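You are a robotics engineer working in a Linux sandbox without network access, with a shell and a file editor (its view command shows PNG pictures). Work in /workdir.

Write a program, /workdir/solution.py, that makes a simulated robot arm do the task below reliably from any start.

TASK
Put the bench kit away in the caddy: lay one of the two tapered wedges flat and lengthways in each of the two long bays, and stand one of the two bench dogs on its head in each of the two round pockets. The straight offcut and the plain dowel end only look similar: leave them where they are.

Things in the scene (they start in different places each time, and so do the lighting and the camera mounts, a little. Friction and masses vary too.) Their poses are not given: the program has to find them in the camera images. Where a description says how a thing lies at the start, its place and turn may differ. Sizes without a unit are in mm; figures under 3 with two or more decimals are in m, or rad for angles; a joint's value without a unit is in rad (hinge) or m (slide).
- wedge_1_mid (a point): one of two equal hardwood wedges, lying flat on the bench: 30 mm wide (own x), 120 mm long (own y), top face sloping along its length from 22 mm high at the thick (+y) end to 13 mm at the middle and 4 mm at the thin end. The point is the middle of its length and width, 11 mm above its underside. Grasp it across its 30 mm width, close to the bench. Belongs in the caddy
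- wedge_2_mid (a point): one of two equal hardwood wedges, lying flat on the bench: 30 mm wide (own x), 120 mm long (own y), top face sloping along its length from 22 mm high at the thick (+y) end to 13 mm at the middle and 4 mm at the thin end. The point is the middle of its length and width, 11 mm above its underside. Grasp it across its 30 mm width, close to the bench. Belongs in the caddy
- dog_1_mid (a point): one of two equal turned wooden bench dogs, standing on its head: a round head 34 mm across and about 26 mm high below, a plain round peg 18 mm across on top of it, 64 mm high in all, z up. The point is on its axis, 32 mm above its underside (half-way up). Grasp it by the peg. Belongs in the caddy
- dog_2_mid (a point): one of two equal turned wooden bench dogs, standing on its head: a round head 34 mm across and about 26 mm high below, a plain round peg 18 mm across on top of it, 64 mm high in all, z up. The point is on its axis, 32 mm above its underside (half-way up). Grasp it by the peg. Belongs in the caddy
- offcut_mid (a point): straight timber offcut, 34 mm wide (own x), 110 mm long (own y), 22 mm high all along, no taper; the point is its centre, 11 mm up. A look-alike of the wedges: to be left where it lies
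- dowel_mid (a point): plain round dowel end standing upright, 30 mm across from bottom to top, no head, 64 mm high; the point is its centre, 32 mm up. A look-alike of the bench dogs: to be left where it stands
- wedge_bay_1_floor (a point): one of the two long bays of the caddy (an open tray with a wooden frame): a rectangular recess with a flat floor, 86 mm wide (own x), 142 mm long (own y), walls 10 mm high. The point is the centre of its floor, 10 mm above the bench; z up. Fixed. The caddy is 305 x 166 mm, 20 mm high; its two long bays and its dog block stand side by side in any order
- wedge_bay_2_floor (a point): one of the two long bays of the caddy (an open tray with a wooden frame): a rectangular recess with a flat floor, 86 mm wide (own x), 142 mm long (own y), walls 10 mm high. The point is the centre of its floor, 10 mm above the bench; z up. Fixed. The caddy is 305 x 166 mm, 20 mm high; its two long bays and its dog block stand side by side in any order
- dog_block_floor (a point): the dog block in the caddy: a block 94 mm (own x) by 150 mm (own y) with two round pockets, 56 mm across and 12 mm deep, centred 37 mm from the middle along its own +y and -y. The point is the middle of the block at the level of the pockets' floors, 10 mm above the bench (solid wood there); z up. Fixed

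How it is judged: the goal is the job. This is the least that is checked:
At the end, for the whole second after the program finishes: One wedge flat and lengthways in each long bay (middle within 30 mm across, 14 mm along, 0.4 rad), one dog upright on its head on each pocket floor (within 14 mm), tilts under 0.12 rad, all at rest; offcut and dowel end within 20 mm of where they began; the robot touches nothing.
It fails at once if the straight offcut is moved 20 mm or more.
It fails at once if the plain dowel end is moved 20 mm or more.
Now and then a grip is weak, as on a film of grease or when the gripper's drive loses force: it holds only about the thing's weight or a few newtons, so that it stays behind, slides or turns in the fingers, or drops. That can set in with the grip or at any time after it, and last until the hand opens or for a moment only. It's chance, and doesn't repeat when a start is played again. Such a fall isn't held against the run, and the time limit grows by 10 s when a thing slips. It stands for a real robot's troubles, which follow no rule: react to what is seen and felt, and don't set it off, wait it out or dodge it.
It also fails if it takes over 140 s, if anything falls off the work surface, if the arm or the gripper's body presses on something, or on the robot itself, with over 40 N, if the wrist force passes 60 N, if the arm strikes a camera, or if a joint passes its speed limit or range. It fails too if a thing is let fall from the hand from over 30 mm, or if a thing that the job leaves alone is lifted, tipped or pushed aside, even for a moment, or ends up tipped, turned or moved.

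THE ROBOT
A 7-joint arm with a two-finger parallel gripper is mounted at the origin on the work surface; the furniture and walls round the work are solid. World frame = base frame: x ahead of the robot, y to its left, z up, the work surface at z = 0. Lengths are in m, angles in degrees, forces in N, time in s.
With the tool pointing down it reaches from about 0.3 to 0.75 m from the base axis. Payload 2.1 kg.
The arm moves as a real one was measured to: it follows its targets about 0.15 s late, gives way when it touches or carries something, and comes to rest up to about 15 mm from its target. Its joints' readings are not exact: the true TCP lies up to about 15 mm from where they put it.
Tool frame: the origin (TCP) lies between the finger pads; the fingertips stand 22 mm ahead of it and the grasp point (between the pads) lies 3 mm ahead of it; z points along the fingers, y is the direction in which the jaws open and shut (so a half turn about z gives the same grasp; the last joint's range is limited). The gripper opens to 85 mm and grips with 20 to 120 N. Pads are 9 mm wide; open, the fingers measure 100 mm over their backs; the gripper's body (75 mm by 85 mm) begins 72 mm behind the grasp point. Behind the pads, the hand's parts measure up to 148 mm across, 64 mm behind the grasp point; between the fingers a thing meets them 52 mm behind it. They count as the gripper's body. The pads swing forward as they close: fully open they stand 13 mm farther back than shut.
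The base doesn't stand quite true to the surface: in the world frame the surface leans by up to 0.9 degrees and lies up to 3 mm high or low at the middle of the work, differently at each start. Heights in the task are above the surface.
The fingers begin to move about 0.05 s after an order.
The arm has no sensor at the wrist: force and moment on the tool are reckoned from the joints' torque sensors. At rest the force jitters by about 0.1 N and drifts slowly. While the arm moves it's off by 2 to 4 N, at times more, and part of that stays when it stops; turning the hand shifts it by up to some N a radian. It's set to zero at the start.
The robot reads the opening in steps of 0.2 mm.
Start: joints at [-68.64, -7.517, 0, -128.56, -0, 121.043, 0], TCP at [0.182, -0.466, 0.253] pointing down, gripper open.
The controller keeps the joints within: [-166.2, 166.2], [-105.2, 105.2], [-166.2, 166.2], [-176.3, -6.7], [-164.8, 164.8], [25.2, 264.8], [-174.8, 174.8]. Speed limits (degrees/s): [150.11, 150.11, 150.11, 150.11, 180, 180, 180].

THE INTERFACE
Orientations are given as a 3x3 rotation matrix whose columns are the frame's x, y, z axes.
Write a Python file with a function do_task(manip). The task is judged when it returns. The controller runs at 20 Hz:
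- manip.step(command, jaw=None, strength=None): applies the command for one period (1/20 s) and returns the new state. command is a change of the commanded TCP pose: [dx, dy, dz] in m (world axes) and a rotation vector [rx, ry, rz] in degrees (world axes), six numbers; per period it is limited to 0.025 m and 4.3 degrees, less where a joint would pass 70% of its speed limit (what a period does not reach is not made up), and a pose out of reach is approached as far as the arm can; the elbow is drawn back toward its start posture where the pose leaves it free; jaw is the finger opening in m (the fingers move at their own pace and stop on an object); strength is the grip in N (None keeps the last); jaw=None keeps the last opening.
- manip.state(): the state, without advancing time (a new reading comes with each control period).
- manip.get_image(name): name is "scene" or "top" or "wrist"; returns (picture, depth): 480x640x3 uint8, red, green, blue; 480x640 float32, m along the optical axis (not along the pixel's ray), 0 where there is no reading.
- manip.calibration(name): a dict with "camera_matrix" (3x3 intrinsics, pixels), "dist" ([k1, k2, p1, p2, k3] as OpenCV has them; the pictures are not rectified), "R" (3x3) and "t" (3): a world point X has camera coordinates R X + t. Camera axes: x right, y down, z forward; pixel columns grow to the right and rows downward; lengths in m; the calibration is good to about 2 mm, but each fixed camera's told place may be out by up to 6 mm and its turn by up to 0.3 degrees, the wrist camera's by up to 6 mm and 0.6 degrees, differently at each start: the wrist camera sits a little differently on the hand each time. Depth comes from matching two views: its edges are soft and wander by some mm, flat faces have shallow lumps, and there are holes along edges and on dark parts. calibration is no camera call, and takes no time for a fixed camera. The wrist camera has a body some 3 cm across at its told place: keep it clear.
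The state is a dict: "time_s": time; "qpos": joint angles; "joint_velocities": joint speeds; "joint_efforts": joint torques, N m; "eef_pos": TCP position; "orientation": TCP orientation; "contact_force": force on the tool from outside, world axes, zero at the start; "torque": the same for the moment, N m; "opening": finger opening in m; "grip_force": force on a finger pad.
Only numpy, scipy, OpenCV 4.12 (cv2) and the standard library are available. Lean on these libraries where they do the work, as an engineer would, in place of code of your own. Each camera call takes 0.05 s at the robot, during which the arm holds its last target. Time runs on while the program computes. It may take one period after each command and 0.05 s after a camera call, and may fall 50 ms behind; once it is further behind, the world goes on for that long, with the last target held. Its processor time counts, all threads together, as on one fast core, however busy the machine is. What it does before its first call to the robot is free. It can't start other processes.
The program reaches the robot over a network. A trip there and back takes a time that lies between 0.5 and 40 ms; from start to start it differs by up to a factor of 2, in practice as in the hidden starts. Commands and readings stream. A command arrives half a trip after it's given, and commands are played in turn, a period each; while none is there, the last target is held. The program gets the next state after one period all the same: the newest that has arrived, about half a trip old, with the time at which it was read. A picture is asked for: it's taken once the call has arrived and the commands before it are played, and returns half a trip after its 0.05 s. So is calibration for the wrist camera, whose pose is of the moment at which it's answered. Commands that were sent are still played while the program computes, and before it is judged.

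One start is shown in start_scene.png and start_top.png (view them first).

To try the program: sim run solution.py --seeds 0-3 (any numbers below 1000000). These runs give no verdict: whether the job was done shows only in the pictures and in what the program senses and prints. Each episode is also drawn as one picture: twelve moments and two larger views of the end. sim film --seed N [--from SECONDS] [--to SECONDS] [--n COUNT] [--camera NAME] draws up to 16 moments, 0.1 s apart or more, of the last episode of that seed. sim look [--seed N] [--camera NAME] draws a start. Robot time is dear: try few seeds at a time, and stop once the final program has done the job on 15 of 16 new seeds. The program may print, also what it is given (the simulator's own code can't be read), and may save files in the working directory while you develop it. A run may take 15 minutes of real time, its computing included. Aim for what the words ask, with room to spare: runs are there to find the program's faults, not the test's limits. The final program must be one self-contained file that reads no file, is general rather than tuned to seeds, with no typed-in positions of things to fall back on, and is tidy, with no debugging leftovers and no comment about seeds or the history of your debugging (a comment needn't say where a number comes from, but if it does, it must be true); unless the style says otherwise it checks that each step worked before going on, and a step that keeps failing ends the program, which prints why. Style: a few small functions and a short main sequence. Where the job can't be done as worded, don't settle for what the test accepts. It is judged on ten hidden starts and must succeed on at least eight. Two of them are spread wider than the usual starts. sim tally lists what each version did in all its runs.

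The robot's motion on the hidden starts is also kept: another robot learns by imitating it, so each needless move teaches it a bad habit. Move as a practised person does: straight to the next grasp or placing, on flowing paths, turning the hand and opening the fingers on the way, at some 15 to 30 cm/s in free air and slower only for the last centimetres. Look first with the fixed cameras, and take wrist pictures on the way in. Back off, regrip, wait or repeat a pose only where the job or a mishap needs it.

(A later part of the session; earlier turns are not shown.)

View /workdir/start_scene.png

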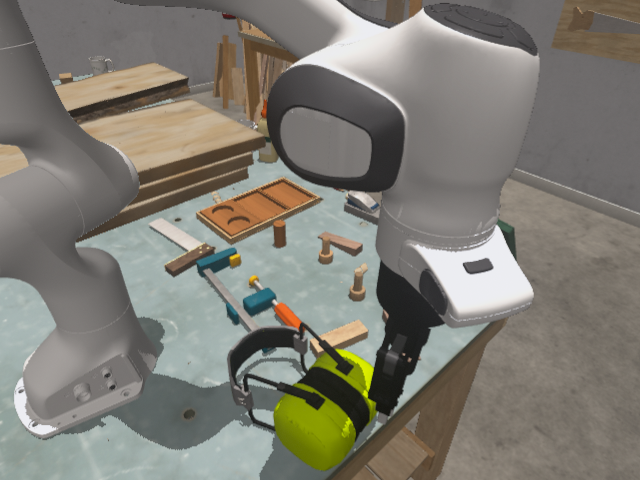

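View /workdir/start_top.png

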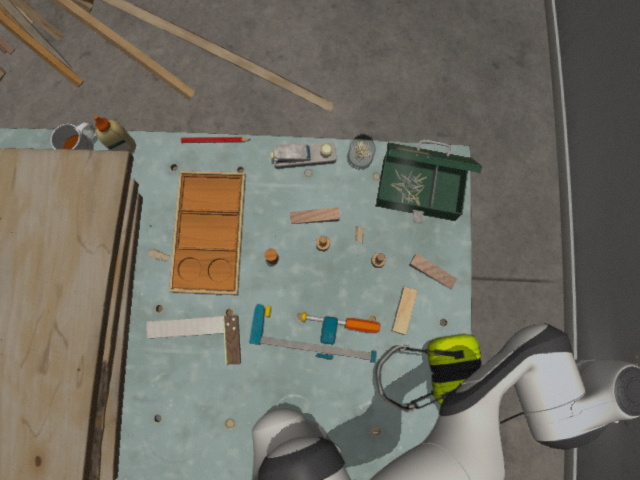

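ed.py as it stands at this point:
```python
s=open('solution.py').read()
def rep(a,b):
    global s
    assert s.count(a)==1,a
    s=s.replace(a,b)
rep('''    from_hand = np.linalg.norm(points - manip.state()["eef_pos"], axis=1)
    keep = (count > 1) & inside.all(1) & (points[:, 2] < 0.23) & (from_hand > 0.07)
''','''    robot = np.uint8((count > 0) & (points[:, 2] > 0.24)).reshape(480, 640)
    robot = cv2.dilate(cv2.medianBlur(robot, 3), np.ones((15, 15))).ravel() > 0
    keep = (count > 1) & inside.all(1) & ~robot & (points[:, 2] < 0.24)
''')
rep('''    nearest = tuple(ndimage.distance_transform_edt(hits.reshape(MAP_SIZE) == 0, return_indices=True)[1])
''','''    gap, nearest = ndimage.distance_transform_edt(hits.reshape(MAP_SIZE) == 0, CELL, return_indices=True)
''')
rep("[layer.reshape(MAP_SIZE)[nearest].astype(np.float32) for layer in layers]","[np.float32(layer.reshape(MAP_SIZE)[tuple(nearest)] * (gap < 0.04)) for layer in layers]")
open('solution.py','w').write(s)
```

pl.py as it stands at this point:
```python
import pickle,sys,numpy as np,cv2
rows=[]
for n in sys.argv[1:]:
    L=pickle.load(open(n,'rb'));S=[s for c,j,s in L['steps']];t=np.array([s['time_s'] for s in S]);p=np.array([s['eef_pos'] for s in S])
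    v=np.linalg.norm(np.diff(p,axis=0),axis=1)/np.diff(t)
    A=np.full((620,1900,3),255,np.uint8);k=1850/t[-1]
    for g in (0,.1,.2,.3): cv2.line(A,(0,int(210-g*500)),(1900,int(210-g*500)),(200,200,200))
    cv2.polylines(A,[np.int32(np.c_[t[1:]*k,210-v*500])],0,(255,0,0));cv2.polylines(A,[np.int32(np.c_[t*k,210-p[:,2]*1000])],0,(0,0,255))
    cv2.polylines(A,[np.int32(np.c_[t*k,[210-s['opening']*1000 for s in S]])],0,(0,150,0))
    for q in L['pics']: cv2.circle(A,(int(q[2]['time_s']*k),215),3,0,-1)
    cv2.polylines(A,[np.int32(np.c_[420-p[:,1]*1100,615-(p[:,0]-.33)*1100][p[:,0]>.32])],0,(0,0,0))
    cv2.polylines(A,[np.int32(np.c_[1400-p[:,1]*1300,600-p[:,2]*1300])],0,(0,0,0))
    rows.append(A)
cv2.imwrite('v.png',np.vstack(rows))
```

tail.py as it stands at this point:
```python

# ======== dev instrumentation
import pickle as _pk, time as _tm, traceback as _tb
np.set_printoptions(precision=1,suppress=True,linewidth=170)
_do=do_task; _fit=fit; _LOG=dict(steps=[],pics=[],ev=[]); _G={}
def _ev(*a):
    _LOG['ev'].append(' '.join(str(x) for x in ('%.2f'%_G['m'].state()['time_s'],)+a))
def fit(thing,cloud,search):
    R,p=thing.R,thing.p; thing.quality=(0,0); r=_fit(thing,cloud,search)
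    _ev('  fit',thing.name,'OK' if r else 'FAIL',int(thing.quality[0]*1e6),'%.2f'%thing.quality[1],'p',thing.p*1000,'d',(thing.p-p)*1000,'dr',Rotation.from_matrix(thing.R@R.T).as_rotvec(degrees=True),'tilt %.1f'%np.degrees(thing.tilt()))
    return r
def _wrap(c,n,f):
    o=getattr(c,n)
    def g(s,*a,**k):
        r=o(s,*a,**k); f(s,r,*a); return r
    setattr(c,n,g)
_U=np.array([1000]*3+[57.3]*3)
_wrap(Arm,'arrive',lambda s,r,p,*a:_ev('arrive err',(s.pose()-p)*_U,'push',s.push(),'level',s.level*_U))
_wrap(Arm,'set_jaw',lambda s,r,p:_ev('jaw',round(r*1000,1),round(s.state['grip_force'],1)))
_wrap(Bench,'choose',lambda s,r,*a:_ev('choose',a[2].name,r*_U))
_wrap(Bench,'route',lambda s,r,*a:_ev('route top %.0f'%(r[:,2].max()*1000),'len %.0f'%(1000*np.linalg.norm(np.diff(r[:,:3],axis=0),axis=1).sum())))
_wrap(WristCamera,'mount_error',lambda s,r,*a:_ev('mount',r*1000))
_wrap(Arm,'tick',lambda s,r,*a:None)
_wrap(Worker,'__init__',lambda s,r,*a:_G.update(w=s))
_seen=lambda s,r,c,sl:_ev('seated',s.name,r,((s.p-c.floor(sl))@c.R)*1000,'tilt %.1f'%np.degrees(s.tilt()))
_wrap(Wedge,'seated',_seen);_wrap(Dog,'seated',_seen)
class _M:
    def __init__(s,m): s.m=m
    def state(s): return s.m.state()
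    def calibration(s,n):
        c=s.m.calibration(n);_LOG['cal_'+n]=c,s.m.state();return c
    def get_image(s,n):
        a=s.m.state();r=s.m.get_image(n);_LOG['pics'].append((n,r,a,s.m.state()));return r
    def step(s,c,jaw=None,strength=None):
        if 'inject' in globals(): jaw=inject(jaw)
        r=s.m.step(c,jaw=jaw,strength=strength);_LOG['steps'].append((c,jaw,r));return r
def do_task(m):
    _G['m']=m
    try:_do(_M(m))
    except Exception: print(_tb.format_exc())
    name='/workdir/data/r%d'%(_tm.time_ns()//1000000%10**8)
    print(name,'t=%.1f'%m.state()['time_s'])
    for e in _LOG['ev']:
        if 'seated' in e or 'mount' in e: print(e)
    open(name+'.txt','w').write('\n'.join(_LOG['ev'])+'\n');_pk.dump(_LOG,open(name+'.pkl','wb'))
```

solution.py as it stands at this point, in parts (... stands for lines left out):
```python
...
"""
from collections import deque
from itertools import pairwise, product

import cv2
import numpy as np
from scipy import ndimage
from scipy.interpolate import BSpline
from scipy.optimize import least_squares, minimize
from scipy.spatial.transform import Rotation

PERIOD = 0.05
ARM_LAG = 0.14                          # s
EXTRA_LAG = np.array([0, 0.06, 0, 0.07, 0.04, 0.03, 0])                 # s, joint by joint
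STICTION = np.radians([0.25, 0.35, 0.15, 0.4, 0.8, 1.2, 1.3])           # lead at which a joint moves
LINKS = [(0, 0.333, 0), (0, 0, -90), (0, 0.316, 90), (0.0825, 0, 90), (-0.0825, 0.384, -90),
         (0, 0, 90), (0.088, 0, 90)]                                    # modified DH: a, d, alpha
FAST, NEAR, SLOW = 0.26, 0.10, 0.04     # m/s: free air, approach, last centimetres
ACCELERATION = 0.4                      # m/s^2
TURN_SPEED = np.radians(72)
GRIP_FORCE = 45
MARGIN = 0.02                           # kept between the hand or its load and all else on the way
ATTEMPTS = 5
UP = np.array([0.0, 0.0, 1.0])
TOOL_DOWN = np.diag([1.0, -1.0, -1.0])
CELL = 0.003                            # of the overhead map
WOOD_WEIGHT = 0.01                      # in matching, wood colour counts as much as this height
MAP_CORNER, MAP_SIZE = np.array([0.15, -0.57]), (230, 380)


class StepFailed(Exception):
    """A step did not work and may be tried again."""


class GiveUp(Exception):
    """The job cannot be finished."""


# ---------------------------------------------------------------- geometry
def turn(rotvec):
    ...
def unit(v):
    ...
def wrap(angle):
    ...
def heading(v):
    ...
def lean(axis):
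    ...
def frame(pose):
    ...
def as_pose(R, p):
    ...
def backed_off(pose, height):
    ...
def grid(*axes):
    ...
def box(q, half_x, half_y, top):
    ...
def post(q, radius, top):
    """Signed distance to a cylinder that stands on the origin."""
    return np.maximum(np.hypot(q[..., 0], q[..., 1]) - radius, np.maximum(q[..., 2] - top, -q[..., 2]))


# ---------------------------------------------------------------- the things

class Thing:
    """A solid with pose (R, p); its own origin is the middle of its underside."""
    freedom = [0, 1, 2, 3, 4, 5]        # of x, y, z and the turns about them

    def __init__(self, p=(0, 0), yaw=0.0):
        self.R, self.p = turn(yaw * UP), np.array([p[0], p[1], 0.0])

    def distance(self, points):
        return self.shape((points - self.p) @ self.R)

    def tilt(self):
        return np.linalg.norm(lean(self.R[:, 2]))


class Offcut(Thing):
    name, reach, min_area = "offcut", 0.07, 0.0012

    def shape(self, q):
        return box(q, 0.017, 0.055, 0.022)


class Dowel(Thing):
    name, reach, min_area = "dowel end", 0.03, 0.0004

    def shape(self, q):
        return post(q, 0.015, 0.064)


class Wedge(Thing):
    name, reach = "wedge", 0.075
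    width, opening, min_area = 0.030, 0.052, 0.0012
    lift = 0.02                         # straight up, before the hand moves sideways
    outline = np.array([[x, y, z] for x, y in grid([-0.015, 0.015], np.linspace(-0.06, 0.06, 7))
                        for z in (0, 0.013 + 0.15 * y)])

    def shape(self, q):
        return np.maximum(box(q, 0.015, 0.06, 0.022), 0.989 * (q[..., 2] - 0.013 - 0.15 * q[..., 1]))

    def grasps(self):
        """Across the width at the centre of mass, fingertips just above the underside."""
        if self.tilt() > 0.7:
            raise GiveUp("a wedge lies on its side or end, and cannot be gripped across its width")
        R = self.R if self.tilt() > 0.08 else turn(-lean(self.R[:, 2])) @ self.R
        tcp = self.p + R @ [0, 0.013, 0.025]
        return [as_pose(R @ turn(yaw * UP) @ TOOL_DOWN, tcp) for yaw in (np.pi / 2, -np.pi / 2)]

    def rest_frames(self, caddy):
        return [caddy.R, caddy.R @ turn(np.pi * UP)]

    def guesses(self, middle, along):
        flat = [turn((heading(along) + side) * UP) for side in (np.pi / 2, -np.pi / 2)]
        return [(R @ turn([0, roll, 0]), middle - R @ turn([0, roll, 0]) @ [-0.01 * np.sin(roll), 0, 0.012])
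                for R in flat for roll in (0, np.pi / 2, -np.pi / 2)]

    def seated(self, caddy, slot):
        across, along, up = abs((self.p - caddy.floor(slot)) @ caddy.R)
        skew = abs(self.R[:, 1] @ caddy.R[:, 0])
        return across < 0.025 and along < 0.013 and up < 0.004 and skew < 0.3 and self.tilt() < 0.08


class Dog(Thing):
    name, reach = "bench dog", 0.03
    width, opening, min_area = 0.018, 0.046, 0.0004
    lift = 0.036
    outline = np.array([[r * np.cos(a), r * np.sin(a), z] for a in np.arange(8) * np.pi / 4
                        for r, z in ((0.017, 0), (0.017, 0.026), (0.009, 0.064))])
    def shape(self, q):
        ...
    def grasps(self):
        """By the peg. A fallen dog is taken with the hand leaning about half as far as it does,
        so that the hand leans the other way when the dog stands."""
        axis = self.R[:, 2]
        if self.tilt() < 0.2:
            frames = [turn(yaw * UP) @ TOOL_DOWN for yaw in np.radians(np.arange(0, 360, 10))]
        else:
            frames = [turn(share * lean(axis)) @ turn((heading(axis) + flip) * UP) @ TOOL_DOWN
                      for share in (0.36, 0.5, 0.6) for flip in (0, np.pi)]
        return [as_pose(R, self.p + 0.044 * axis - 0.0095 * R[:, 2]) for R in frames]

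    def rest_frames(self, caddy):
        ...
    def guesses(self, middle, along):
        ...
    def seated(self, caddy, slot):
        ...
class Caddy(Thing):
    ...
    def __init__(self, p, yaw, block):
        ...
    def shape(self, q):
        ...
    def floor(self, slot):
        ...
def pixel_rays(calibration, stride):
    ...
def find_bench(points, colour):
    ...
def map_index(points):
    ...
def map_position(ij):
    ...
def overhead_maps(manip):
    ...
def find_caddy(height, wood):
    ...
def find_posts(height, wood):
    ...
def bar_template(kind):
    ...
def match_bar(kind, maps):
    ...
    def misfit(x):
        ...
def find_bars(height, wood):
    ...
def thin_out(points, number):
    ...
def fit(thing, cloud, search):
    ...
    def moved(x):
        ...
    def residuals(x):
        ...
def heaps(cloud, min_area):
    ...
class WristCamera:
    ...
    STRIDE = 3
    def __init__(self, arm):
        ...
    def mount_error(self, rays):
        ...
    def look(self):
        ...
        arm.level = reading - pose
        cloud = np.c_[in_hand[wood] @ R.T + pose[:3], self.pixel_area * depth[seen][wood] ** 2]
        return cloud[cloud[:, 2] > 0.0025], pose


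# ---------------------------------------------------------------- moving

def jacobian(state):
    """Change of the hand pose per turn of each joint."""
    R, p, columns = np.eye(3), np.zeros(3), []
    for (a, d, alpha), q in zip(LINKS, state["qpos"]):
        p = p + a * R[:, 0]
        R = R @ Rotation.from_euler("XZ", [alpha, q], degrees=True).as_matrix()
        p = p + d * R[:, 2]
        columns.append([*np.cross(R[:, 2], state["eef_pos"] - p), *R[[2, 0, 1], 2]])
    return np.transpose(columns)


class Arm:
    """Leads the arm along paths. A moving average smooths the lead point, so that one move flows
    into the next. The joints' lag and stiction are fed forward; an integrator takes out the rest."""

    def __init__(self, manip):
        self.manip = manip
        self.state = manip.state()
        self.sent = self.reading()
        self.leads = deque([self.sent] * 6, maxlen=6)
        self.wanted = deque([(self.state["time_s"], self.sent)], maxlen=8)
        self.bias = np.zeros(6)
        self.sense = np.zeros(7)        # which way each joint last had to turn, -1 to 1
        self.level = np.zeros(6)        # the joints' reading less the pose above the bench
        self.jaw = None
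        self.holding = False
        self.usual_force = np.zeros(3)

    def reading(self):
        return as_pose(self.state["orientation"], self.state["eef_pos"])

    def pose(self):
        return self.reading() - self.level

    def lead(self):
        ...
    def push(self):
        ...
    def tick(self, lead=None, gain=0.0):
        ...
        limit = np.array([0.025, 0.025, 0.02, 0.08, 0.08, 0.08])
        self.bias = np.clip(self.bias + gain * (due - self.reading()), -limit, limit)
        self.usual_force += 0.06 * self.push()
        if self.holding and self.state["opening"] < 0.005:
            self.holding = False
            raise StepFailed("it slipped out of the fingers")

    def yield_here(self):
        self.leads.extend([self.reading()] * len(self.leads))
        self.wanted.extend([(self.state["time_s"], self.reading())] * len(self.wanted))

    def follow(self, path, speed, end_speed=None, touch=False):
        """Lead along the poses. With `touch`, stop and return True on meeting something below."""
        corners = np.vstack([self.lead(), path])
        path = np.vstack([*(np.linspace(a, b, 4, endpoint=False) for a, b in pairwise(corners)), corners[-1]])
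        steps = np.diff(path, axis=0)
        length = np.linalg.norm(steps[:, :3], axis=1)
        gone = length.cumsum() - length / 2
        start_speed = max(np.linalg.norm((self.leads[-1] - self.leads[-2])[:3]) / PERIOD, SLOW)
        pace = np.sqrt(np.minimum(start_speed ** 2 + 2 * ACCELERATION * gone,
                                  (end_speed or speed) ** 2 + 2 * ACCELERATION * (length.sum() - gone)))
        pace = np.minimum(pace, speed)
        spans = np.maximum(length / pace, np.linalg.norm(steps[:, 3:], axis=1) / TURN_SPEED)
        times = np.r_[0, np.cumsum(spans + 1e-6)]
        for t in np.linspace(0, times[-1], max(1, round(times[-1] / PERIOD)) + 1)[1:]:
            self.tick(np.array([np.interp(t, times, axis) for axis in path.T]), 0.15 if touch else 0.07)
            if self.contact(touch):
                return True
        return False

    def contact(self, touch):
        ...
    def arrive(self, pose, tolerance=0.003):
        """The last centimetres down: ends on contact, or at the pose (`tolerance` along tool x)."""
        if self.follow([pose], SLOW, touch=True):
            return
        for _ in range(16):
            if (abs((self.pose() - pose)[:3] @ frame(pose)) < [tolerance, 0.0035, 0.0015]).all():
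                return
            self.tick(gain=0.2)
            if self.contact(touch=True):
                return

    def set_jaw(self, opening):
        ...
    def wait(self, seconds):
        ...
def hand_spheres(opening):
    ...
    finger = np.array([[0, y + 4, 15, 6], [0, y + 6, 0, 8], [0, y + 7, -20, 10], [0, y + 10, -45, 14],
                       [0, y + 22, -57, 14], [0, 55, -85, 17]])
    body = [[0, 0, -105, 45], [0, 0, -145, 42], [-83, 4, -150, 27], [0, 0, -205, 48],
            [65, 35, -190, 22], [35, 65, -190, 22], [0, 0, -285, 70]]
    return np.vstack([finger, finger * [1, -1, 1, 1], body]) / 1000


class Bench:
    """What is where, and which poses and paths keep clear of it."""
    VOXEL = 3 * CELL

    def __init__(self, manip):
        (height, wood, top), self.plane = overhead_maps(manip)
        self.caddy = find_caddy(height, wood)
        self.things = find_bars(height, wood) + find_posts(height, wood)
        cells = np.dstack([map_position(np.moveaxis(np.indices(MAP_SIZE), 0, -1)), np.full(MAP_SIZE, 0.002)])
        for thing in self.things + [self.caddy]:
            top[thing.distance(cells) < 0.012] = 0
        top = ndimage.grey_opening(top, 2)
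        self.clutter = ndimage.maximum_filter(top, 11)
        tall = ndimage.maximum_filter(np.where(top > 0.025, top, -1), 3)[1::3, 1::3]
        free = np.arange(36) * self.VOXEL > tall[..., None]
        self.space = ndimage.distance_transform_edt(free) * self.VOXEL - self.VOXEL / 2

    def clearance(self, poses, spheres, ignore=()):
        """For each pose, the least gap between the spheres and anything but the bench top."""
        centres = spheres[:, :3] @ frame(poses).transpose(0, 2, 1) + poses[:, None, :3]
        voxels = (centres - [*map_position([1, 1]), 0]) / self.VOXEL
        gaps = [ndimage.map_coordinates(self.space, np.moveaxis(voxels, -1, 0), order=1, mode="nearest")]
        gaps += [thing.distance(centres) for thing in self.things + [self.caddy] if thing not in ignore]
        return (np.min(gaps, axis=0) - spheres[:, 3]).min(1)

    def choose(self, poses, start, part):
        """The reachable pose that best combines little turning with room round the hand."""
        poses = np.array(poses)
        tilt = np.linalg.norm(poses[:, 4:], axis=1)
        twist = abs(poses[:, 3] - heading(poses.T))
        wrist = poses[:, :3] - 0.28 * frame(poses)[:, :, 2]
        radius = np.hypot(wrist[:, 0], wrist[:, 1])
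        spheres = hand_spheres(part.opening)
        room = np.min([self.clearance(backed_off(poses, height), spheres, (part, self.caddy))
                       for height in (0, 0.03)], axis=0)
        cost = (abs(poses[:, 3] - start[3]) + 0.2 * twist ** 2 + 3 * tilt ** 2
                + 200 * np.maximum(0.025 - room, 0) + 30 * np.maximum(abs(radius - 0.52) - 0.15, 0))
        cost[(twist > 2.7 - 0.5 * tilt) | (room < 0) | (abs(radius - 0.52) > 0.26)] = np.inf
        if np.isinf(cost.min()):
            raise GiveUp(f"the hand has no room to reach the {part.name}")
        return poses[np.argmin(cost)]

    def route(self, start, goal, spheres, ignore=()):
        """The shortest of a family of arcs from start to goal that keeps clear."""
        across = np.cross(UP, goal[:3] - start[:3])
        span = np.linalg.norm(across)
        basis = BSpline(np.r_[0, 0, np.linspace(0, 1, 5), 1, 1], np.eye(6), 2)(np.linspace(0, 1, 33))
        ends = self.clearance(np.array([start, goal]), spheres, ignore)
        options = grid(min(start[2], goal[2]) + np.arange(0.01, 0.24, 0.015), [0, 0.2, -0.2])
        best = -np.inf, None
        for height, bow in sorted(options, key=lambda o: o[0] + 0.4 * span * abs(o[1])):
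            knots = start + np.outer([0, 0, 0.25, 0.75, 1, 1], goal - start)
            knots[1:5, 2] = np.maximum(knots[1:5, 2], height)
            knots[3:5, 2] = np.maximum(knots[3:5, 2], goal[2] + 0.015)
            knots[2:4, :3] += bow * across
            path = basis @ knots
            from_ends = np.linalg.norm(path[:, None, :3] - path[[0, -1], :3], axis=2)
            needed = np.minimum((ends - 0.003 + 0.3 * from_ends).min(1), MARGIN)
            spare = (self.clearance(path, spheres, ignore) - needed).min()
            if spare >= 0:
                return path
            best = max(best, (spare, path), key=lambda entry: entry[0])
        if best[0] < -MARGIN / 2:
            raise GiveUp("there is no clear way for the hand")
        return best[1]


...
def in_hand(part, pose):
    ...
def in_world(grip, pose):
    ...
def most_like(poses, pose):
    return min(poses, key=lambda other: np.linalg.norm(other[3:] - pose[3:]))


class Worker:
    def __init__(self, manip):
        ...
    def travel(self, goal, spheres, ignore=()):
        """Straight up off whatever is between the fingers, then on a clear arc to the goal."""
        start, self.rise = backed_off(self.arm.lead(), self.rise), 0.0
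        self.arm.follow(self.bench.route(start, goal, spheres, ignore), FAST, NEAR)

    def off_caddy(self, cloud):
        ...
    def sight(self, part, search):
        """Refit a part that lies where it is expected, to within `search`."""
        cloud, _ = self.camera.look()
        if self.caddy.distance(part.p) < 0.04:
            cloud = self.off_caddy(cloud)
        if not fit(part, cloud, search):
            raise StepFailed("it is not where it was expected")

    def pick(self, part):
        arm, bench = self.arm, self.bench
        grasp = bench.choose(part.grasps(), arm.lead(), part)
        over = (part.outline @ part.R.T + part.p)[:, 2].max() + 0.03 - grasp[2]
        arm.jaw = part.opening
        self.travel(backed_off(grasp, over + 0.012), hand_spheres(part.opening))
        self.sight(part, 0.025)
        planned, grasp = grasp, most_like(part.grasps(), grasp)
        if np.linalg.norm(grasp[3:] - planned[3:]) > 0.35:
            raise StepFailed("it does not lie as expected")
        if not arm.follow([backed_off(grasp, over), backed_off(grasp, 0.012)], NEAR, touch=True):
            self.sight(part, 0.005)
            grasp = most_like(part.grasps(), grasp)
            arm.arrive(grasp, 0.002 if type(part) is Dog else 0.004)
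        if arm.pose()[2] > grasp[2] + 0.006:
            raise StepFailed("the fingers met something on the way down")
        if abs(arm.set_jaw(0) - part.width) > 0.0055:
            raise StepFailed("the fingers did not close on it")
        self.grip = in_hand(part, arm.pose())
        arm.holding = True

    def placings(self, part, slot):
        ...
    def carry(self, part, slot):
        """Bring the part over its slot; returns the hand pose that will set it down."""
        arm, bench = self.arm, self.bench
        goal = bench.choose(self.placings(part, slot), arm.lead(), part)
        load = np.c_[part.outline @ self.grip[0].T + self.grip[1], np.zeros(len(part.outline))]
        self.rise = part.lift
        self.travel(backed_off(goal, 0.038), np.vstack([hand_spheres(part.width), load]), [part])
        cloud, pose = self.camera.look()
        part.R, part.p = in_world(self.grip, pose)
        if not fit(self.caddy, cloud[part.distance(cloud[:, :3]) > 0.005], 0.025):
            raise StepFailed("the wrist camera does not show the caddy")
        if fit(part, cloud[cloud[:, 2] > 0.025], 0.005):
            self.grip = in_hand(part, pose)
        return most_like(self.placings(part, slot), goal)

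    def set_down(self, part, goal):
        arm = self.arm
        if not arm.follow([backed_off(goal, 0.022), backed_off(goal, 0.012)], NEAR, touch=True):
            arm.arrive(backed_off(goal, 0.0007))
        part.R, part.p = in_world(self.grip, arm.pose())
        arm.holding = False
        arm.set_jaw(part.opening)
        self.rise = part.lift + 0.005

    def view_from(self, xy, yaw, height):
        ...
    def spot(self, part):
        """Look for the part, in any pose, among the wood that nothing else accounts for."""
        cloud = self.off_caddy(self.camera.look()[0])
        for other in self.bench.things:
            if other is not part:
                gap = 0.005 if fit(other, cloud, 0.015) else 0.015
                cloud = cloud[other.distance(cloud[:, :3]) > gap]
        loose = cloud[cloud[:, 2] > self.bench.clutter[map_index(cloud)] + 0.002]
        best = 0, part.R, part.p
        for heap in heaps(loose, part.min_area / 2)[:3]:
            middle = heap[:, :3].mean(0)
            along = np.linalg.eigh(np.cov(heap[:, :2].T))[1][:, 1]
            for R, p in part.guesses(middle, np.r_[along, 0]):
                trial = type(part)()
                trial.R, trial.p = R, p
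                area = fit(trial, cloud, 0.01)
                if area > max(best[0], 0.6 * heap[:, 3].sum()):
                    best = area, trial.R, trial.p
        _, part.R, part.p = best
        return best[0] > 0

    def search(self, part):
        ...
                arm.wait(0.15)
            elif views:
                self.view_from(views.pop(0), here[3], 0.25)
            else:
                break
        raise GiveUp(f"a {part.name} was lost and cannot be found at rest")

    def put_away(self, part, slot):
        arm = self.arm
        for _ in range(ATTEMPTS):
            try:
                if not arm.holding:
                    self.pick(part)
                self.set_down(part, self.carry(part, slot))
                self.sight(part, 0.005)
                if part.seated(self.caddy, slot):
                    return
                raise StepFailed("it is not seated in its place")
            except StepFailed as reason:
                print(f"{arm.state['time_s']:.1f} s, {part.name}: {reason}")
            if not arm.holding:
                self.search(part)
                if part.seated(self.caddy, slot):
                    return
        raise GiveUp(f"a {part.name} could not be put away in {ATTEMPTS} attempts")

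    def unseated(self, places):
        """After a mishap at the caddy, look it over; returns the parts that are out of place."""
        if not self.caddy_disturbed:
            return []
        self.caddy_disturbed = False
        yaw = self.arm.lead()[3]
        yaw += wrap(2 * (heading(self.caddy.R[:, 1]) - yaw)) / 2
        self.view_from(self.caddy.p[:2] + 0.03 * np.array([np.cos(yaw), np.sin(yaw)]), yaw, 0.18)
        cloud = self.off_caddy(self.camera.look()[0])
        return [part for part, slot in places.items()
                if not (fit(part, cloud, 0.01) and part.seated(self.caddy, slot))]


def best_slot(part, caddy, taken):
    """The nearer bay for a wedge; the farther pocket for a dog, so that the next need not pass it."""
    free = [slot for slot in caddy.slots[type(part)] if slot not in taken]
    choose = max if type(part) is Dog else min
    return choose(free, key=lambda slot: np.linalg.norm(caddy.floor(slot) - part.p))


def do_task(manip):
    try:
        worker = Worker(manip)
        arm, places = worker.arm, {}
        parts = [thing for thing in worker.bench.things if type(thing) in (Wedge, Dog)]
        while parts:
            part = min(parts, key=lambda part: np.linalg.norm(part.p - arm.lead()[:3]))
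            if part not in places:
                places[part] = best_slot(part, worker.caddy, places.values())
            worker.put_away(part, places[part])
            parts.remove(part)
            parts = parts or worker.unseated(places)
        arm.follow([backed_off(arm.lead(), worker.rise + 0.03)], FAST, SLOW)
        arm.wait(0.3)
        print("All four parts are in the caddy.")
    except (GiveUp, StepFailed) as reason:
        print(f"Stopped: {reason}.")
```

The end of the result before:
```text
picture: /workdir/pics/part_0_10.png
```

```bash
cd /workdir; cat > ed.py <<'E'
s=open('solution.py').read()
def rep(a,b):
    global s
    assert s.count(a)==1,a
    s=s.replace(a,b)
def between(a,b,new):
    global s
    i=s.index(a);j=s.index(b,i);s=s[:i]+new+s[j:]
between('ARM_LAG =','FAST, NEAR','')
rep('''

class StepFailed''','''
LINKS = [(0, 0.333, 0), (0, 0, -90), (0, 0.316, 90), (0.0825, 0, 90), (-0.0825, 0.384, -90),
         (0, 0, 90), (0.088, 0.276, 90)]                                # modified DH (a, d, alpha) to the TCP
JOINT_RANGE = np.radians([[-166.2, -105.2, -166.2, -176.3, -164.8, 25.2, -174.8],
                          [166.2, 105.2, 166.2, -6.7, 164.8, 264.8, 174.8]])
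JOINT_PACE = np.radians([60, 60, 60, 65, 70, 70, 90])                   # per s
ARM_LAG = 0.14                                                          # s
EXTRA_LAG = np.array([0, 0.06, 0, 0.07, 0.04, 0.03, 0])                 # s, joint by joint
STICTION = np.radians([0.25, 0.35, 0.15, 0.4, 0.8, 1.2, 1.3])           # lead at which a joint moves


class StepFailed''')
between('def jacobian(','class Arm:','''def twist(R_from, p_from, R_to, p_to):
    spin = Rotation.from_matrix(R_to @ np.swapaxes(R_from, -1, -2)).as_rotvec()
    return np.concatenate([p_to - p_from, spin], -1)


def kinematics(q):
    """The tool's rotation, position and Jacobian for each row of joint angles."""
    R, p, axes, origins = np.eye(3), np.zeros((len(q), 3)), [], []
    for (a, d, alpha), angle in zip(LINKS, q.T):
        p = p + a * R[..., 0]
        R = R @ turn([np.radians(alpha), 0, 0]) @ turn(np.outer(angle, UP))
        p = p + d * R[..., 2]
        axes.append(R[..., 2])
        origins.append(p)
    return R, p, np.concatenate([np.cross(axes, p - origins), axes], -1).transpose(1, 2, 0)


def joint_effort(q, start, goals):
    """Cost of going from start to each goal: joint travel, and nearness to the joints' limits."""
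    q = np.tile(q, (len(goals), 1))
    travel, margin = 0, np.inf
    for share in np.r_[np.linspace(0.15, 1, 6), 1]:
        poses = start + share * (goals - start)
        R, p, J = kinematics(q)
        error = twist(R, p, frame(poses), poses[:, :3])
        step = (np.linalg.pinv(J, 0.02) @ error[..., None])[..., 0]
        q, travel = q + step, travel + abs(step)
        margin = np.minimum(margin, np.minimum(q - JOINT_RANGE[0], JOINT_RANGE[1] - q))
    cost = travel.sum(1) * 0.7 + 0.2 * q[:, 6] ** 2 + 12 * np.maximum(0.35 - margin, 0).sum(1)
    reached = (np.linalg.norm(error[:, :3], axis=1) < 0.03) & (margin.min(1) > 0.03) & (q[:, 3] < -0.6)
    return np.where(reached, cost, np.inf)


''')
rep('''        self.sent = self.reading()
        self.leads = deque([self.sent] * 6, maxlen=6)
        self.wanted = deque([(self.state["time_s"], self.sent)], maxlen=8)
''','''        self.sent = self.state["orientation"], self.state["eef_pos"]
        self.leads = deque([self.reading()] * 6, maxlen=6)
        self.wanted = deque([(self.state["time_s"], self.reading())], maxlen=8)
        self.J = kinematics(self.joints()[None])[2][0]
''')
rep('''    def reading(self):''','''    def joints(self):
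        return np.radians(self.state["qpos"])

    def joint_step(self, start, end):
        return np.linalg.pinv(self.J, 0.02) @ twist(frame(start), start[:3], frame(end), end[:3])

    def reading(self):''')
between('    def tick(','    def yield_here','''    def send(self, R, p):
        """One period towards the pose, within the controller's limits so that nothing is cut off."""
        step = twist(*self.sent, R, p)
        joint_share = abs(np.linalg.pinv(self.J, 0.02) @ step / JOINT_PACE).max() / (1.35 * PERIOD)
        step /= max(1, np.linalg.norm(step[:3]) / 0.022, np.linalg.norm(step[3:]) / np.radians(4.2), joint_share)
        self.sent = turn(step[3:]) @ self.sent[0], self.sent[1] + step[:3]
        self.state = self.manip.step([*step[:3], *np.degrees(step[3:])], jaw=self.jaw, strength=GRIP_FORCE)
        self.J = kinematics(self.joints()[None])[2][0]
        self.usual_force += 0.06 * self.push()

    def tick(self, lead=None, gain=0.0):
        self.leads.append(self.leads[-1] if lead is None else lead + self.level)
        wanted = np.mean(self.leads, axis=0)
        step = self.joint_step(self.wanted[-1][1], wanted)
        self.sense = np.clip(self.sense + np.clip(step / np.radians(0.25), -0.6, 0.6), -1, 1)
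        extra = self.J @ (STICTION * self.sense + EXTRA_LAG * step / PERIOD) + self.bias
        self.send(turn(extra[3:]) @ frame(wanted), wanted[:3] + extra[:3])
        self.wanted.append((self.state["time_s"], wanted))
        times, poses = zip(*self.wanted)
        due = np.array([np.interp(self.state["time_s"] - ARM_LAG, times, axis) for axis in np.transpose(poses)])
        error = twist(self.state["orientation"], self.state["eef_pos"], frame(due), due[:3])
        limit = np.repeat([0.05, 0.2], 3)
        self.bias = np.clip(self.bias + gain * error, -limit, limit)
        if self.holding and self.state["opening"] < 0.005:
            self.holding = False
            raise StepFailed("it slipped out of the fingers")

''')
between('        for t in np.linspace(0, times[-1]','            if self.contact(touch)','''        at = interp1d(times, path, axis=0, bounds_error=False, fill_value=(path[0], path[-1]))
        t = 0.0
        while t < times[-1]:
            t += PERIOD / max(1, abs(self.joint_step(at(t), at(t + PERIOD)) / JOINT_PACE).max() / PERIOD)
            self.tick(at(t), 0.15 if touch else 0.07)
''')
rep("import BSpline","import BSpline, interp1d")
rep('''            self.tick(gain=0.2)
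            if self.contact(touch=True):
                return
''','''            self.tick(gain=0.2)
            if self.contact(touch=True):
                return
''')
between('    def choose(','    def route(','''    def choose(self, poses, arm, part):
        """The reachable pose that best combines little joint travel with room round the hand."""
        poses = np.array(poses)
        spheres = hand_spheres(part.opening)
        room = np.min([self.clearance(backed_off(poses, height), spheres, (part, self.caddy))
                       for height in (0, 0.03)], axis=0)
        on_caddy = spheres[:, 3] - self.caddy.distance(sphere_centres(poses, spheres))
        cost = (joint_effort(arm.joints(), arm.lead(), poses) + 3 * (poses[:, 4:] ** 2).sum(1)
                + 200 * np.maximum(0.025 - room, 0) + 1000 * np.maximum(on_caddy.max(1), 0)
                + 30 * np.linalg.norm(poses[:, :2] - poses[0, :2], axis=1) * (type(part) is Wedge))
        cost[room < -0.003] = np.inf
        if np.isinf(cost.min()):
            raise GiveUp(f"the hand has no room to reach the {part.name}")
        return poses[np.argmin(cost)]

''')
rep("centres = spheres[:, :3] @ frame(poses).transpose(0, 2, 1) + poses[:, None, :3]","centres = sphere_centres(poses, spheres)")
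rep('''class Bench:''','''def sphere_centres(poses, spheres):
    return spheres[:, :3] @ frame(poses).transpose(0, 2, 1) + poses[:, None, :3]


class Bench:''')
rep("part.grasps(), arm.lead(), part)","part.grasps(), arm, part)")
rep("slot), arm.lead(), part)","slot), arm, part)")
# grasps
rep('''        """Across the width at the centre of mass, fingertips just above the underside."""''','''        """Across the width, fingertips just above the underside; first at the centre of mass."""''')
rep('''        tcp = self.p + R @ [0, 0.013, 0.025]
        return [as_pose(R @ turn(yaw * UP) @ TOOL_DOWN, tcp) for yaw in (np.pi / 2, -np.pi / 2)]
''','''        return [as_pose(R @ turn(yaw * UP) @ TOOL_DOWN, self.p + R @ [0, along, 0.025])
                for along in (0.013, 0.04, -0.014) for yaw in (np.pi / 2, -np.pi / 2)]
''')
rep('''        return [as_pose(R, self.p + 0.044 * axis - 0.0095 * R[:, 2]) for R in frames]
''','''        poses = [as_pose(R, self.p + 0.044 * axis - 0.0095 * R[:, 2]) for R in frames]
        lowest = self.corners()[:, 2].min() + 0.0025
        tips = [pose[2] + 0.022 * R[2, 2] - 0.0045 * abs(R[2, 0]) for pose, R in zip(poses, frames)]
        return [backed_off(pose, max(lowest - tip, 0)) for pose, tip in zip(poses, tips)]
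''')
rep("((0.017, 0), (0.017, 0.026), (0.009, 0.064))","((0.017, 0), (0.017, 0.0225), (0.009, 0.064))")
rep("np.arange(8) * np.pi / 4","np.arange(12) * np.pi / 6")
rep('''    def tilt(self):''','''    def corners(self):
        return self.outline @ self.R.T + self.p

    def tilt(self):''')
rep("(part.outline @ part.R.T + part.p)[:, 2]","part.corners()[:, 2]")
rep("for share in (0.36, 0.5, 0.6)","for share in (0.4, 0.5, 0.58)")
rep("across < 0.025 and","across < 0.029 and")
rep('''    return min(poses, key=lambda other: np.linalg.norm(other[3:] - pose[3:]))''','''    return min(poses, key=lambda other: np.linalg.norm((other - pose) * [2, 2, 2, 1, 1, 1]))''')
between('''        self.sight(part, 0.025)
''','''        if abs(arm.set_jaw(0)''','''        grasp = self.aim(part, grasp, 0.025)
        if not arm.follow([backed_off(grasp, over), backed_off(grasp, 0.012)], NEAR, touch=True):
            grasp = self.aim(part, grasp, 0.005)
            arm.arrive(grasp, 0.002 if type(part) is Dog else 0.004)
        if np.linalg.norm((arm.pose() - grasp)[:3]) > 0.008:
            raise StepFailed("the fingers did not get down round it")
''')
rep('''    def pick(self, part):''','''    def aim(self, part, grasp, search):
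        """The same grasp, corrected by a wrist picture."""
        expected = part.p
        self.sight(part, search)
        corrected = most_like(part.grasps(), grasp + np.r_[part.p - expected, 0, 0, 0])
        if np.linalg.norm(corrected[3:] - grasp[3:]) > 0.35:
            raise StepFailed("it does not lie as expected")
        return corrected

    def pick(self, part):''')
rep('''        part.R, part.p = in_world(self.grip, arm.pose())
        arm.holding = False
''','''        if np.hypot(*(arm.pose() - goal)[:2]) > 0.012:
            raise StepFailed("the hand did not get to its place")
        part.R, part.p = in_world(self.grip, arm.pose())
        arm.holding = False
''')
rep("area > max(best[0], 0.6 * heap[:, 3].sum())","area > max(best[0], 0.6 * heap[:, 3].sum(), 1.8 * part.min_area)")
rep("ndimage.maximum_filter(top, 11)","ndimage.maximum_filter(top, 15)")
between('    def put_away(','    def unseated','''    def put_away(self, part, slots):
        """Put the part in the first of the free slots; returns the slot in which it lies."""
        arm = self.arm
        for _ in range(ATTEMPTS):
            try:
                if not arm.holding:
                    self.pick(part)
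                self.set_down(part, self.carry(part, slots[0]))
                self.sight(part, 0.005)
                if part.seated(self.caddy, slots[0]):
                    return slots[0]
                raise StepFailed("it is not seated in its place")
            except StepFailed as reason:
                print(f"{arm.state['time_s']:.1f} s, {part.name}: {reason}")
            if not arm.holding:
                self.search(part)
                for slot in slots:
                    if part.seated(self.caddy, slot):
                        return slot
        raise GiveUp(f"a {part.name} could not be put away in {ATTEMPTS} attempts")

''')
between('def best_slot','def do_task','''def free_slots(part, caddy, places):
    """For a wedge the nearer bay first; for a dog the farther pocket, so that the next need not pass it."""
    taken = [slot for other, slot in places.items() if other is not part]
    return sorted((slot for slot in caddy.slots[type(part)] if slot not in taken),
                  key=lambda slot: np.linalg.norm(caddy.floor(slot) - part.p), reverse=type(part) is Dog)


''')
rep('''            if part not in places:
                places[part] = best_slot(part, worker.caddy, places.values())
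            worker.put_away(part, places[part])
''','''            places[part] = worker.put_away(part, free_slots(part, worker.caddy, places))
''')
open('solution.py','w').write(s)
E
python3 ed.py
sed -i "s/_LOG\['pics'\].append((n,r,a,s.m.state()))/_LOG['pics'].append((n,r if len(_LOG['pics'])<4 else None,a,s.m.state()))/" tail.py
cat > mk.sh <<'E'
cat solution.py tail.py > dev.py
cat solution.py tail.py inj.py > devi.py
E
sh mk.sh;cat >> devi.py <<'E'
KIND=lambda o:o<.02
N=1;GAP=0
TRIG=lambda w,a:a.pose()[2]>.09 and np.linalg.norm(a.leads[-1][:2]-a.leads[0][:2])>.055
E
sim run devi.py --seeds 10-11; for f in $(ls -t data/r*.txt|head -2); do grep -A200 INJECT $f|grep -v fit|head -22|cut -c1-150; done; python3 pl.py $(ls -t data/r*.pkl|head -2)
```

View /workdir/v.png

```text
seed 10: ran (38.88 s, 0.72 s of it while the program computed)
  peaks (forces smoothed over 0.04 s; joint_speed as a share of its limit): {'wrist_N': 6.97, 'joint_speed': 0.39}
  printed:
    5.2 s, bench dog: it slipped out of the fingers
    13.1 s, bench dog: it is not seated in its place
    All four parts are in the caddy.
    /workdir/data/r21080478 t=37.6
    0.68 mount [3.2 4.2 3.4]
    6.05 seated bench dog False [   4.2 -536.5    9.2] tilt 100.3
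    6.05 seated bench dog False [   4.2 -462.5    9.2] tilt 100.3
    13.07 seated bench dog False [  0.7  -3.7 -13.4] tilt 5.6
    13.97 seated bench dog True [ 3.1  2.  -0.6] tilt 0.2
    19.44 seated bench dog True [ 1.9 -2.8 -0.4] tilt 0.2
    26.51 seated wedge True [ 0.9 -3.5  0.2] tilt 0.2
    35.57 seated wedge True [-0.8 -3.1  0.2] tilt 0.1
    36.88 seated bench dog True [ 2.6  2.  -0.6] tilt 1.1
    36.88 seated bench dog True [ 1.7 -3.  -0.4] tilt 0.7
    36.88 seated wedge True [ 0.7 -2.8  0. ] tilt 0.3
    36.88 seated wedge True [-1.  -2.   0.3] tilt 0.5
seed 11: ran (37.56 s, 0.56 s of it while the program computed)
  peaks (forces smoothed over 0.04 s; joint_speed as a share of its limit): {'wrist_N': 6.72, 'joint_speed': 0.39}
  printed:
    19.4 s, bench dog: it slipped out of the fingers
    All four parts are in the caddy.
    /workdir/data/r21091443 t=36.3
    0.67 mount [ 4.3 -1.3  1.3]
    7.93 seated wedge True [0.3 1.5 0.3] tilt 0.3
    14.55 seated wedge True [ 0.1 -0.7  0.2] tilt 0.3
    20.18 seated bench dog False [  55.2 -298.5  -10.3] tilt 1.2
    20.18 seated bench dog False [  55.2 -224.5  -10.3] tilt 1.2
    26.44 seated bench dog True [ 1.2  0.6 -0.4] tilt 0.4
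    34.01 seated bench dog True [-0.  -1.8 -0.4] tilt 0.2
    35.56 seated wedge True [0.7 0.2 0. ] tilt 0.4
    35.56 seated wedge True [ 0.3 -1.6  0. ] tilt 0.2
    35.56 seated bench dog True [ 2.2 -0.1 -0.4] tilt 0.8
    35.56 seated bench dog True [-0.  -1.9 -0.3] tilt 0.8
seed 10 drawn, picture: /workdir/pics/film_26_10.png
seed 11 drawn, picture: /workdir/pics/film_26_11.png
2 run
18.96 INJECT [534.6 -38.3  94.9  41.7   0.5  -0.5]
19.76 jaw 35.9 0.0
20.18 seated bench dog False [  55.2 -298.5  -10.3] tilt 1.2
20.18 seated bench dog False [  55.2 -224.5  -10.3] tilt 1.2
20.18 choose bench dog [535.3 -10.1  53.2  40.    0.    0. ]
20.18 route top 121 len 156
22.58 arrive err [-0.  -0.2  1.4 -0.3 -0.1 -0.1] push [ 0.8 -0.   0.2] level [ 0.   0.   1.3 -0.  -0.5 -1.2]
22.98 jaw 15.7 43.8
22.98 choose bench dog [546.3 294.2  63.2  69.7  -0.2  -0.1]
22.98 route top 116 len 317
26.19 arrive err [ 2.5 -0.6  1.3 -0.2 -0.4 -0.4] push [-0.4  0.6  0.8] level [ 0.   0.  -0.1 -0.  -0.2 -1.3]
26.39 jaw 36.6 0.0
26.44 seated bench dog True [ 1.2  0.6 -0.4] tilt 0.4
26.44 choose bench dog [ 633.5 -105.5   52.7  -20.     0.     0. ]
26.44 route top 120 len 420
30.10 arrive err [-0.7 -0.1  1.   1.   0.1 -0.1] push [-0.  -0.4  0.2] level [ 0.   0.   3.4  0.  -1.1 -1.6]
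30.50 jaw 15.8 44.9
30.50 choose bench dog [533.  223.3  62.7  21.2  -0.1  -0.1]
30.50 route top 116 len 358
33.75 arrive err [ 0.7 -0.9  0.9 -0.6 -0.2 -0. ] push [ 0.   0.3 -0. ] level [ 0.   0.   0.6  0.  -0.1 -1.6]
33.95 jaw 36.6 0.0
34.01 seated bench dog True [-0.  -1.8 -0.4] tilt 0.2
4.78 INJECT [ 340.2 -297.5  113.   -19.2   -0.8   -0. ]
5.58 jaw 35.9 0.0
6.05 seated bench dog False [   4.2 -536.5    9.2] tilt 100.3
6.05 seated bench dog False [   4.2 -462.5    9.2] tilt 100.3
6.05 choose bench dog [ 364.1 -141.8   21.2   77.1  -39.1    9. ]
6.05 route top 143 len 69
8.56 arrive err [ 1.1 -0.7  2.3 -0.5 -0.1  0.1] push [0.3 0.2 0.7] level [ 0.   0.   4.7  0.   0.2 -0.2]
8.96 jaw 14.4 44.3
8.96 choose bench dog [454.5 330.3  57.4 126.5  47.9  35.8]
8.96 route top 110 len 555
12.82 arrive err [ 2.2  2.7  2.2  0.1  0.4 -0.6] push [0.6 0.9 0.7] level [ 0.   0.   3.5  0.2 -0.  -0.7]
13.02 jaw 35.4 0.0
13.07 seated bench dog False [  0.7  -3.7 -13.4] tilt 5.6
13.07 jaw 43.0 0.0
13.97 seated bench dog True [ 3.1  2.  -0.6] tilt 0.2
13.97 choose bench dog [483.1  74.3  53.1 140.    0.    0. ]
13.97 route top 122 len 254
16.73 arrive err [ 0.7 -0.2  1.3  0.  -0.1 -0. ] push [ 0.5 -0.2  0.8] level [ 0.   0.   7.   0.   0.1 -0.7]
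17.13 jaw 15.7 43.9
17.13 choose bench dog [437.  255.2  62.6 130.1  -0.6  -0.2]
17.13 route top 116 len 199
19.18 arrive err [ 1.4 -0.4  1.2 -0.7 -0.1  0.3] push [-0.3  0.3  0.3] level [ 0.   0.   8.4 -0.   0.4 -0.9]
```

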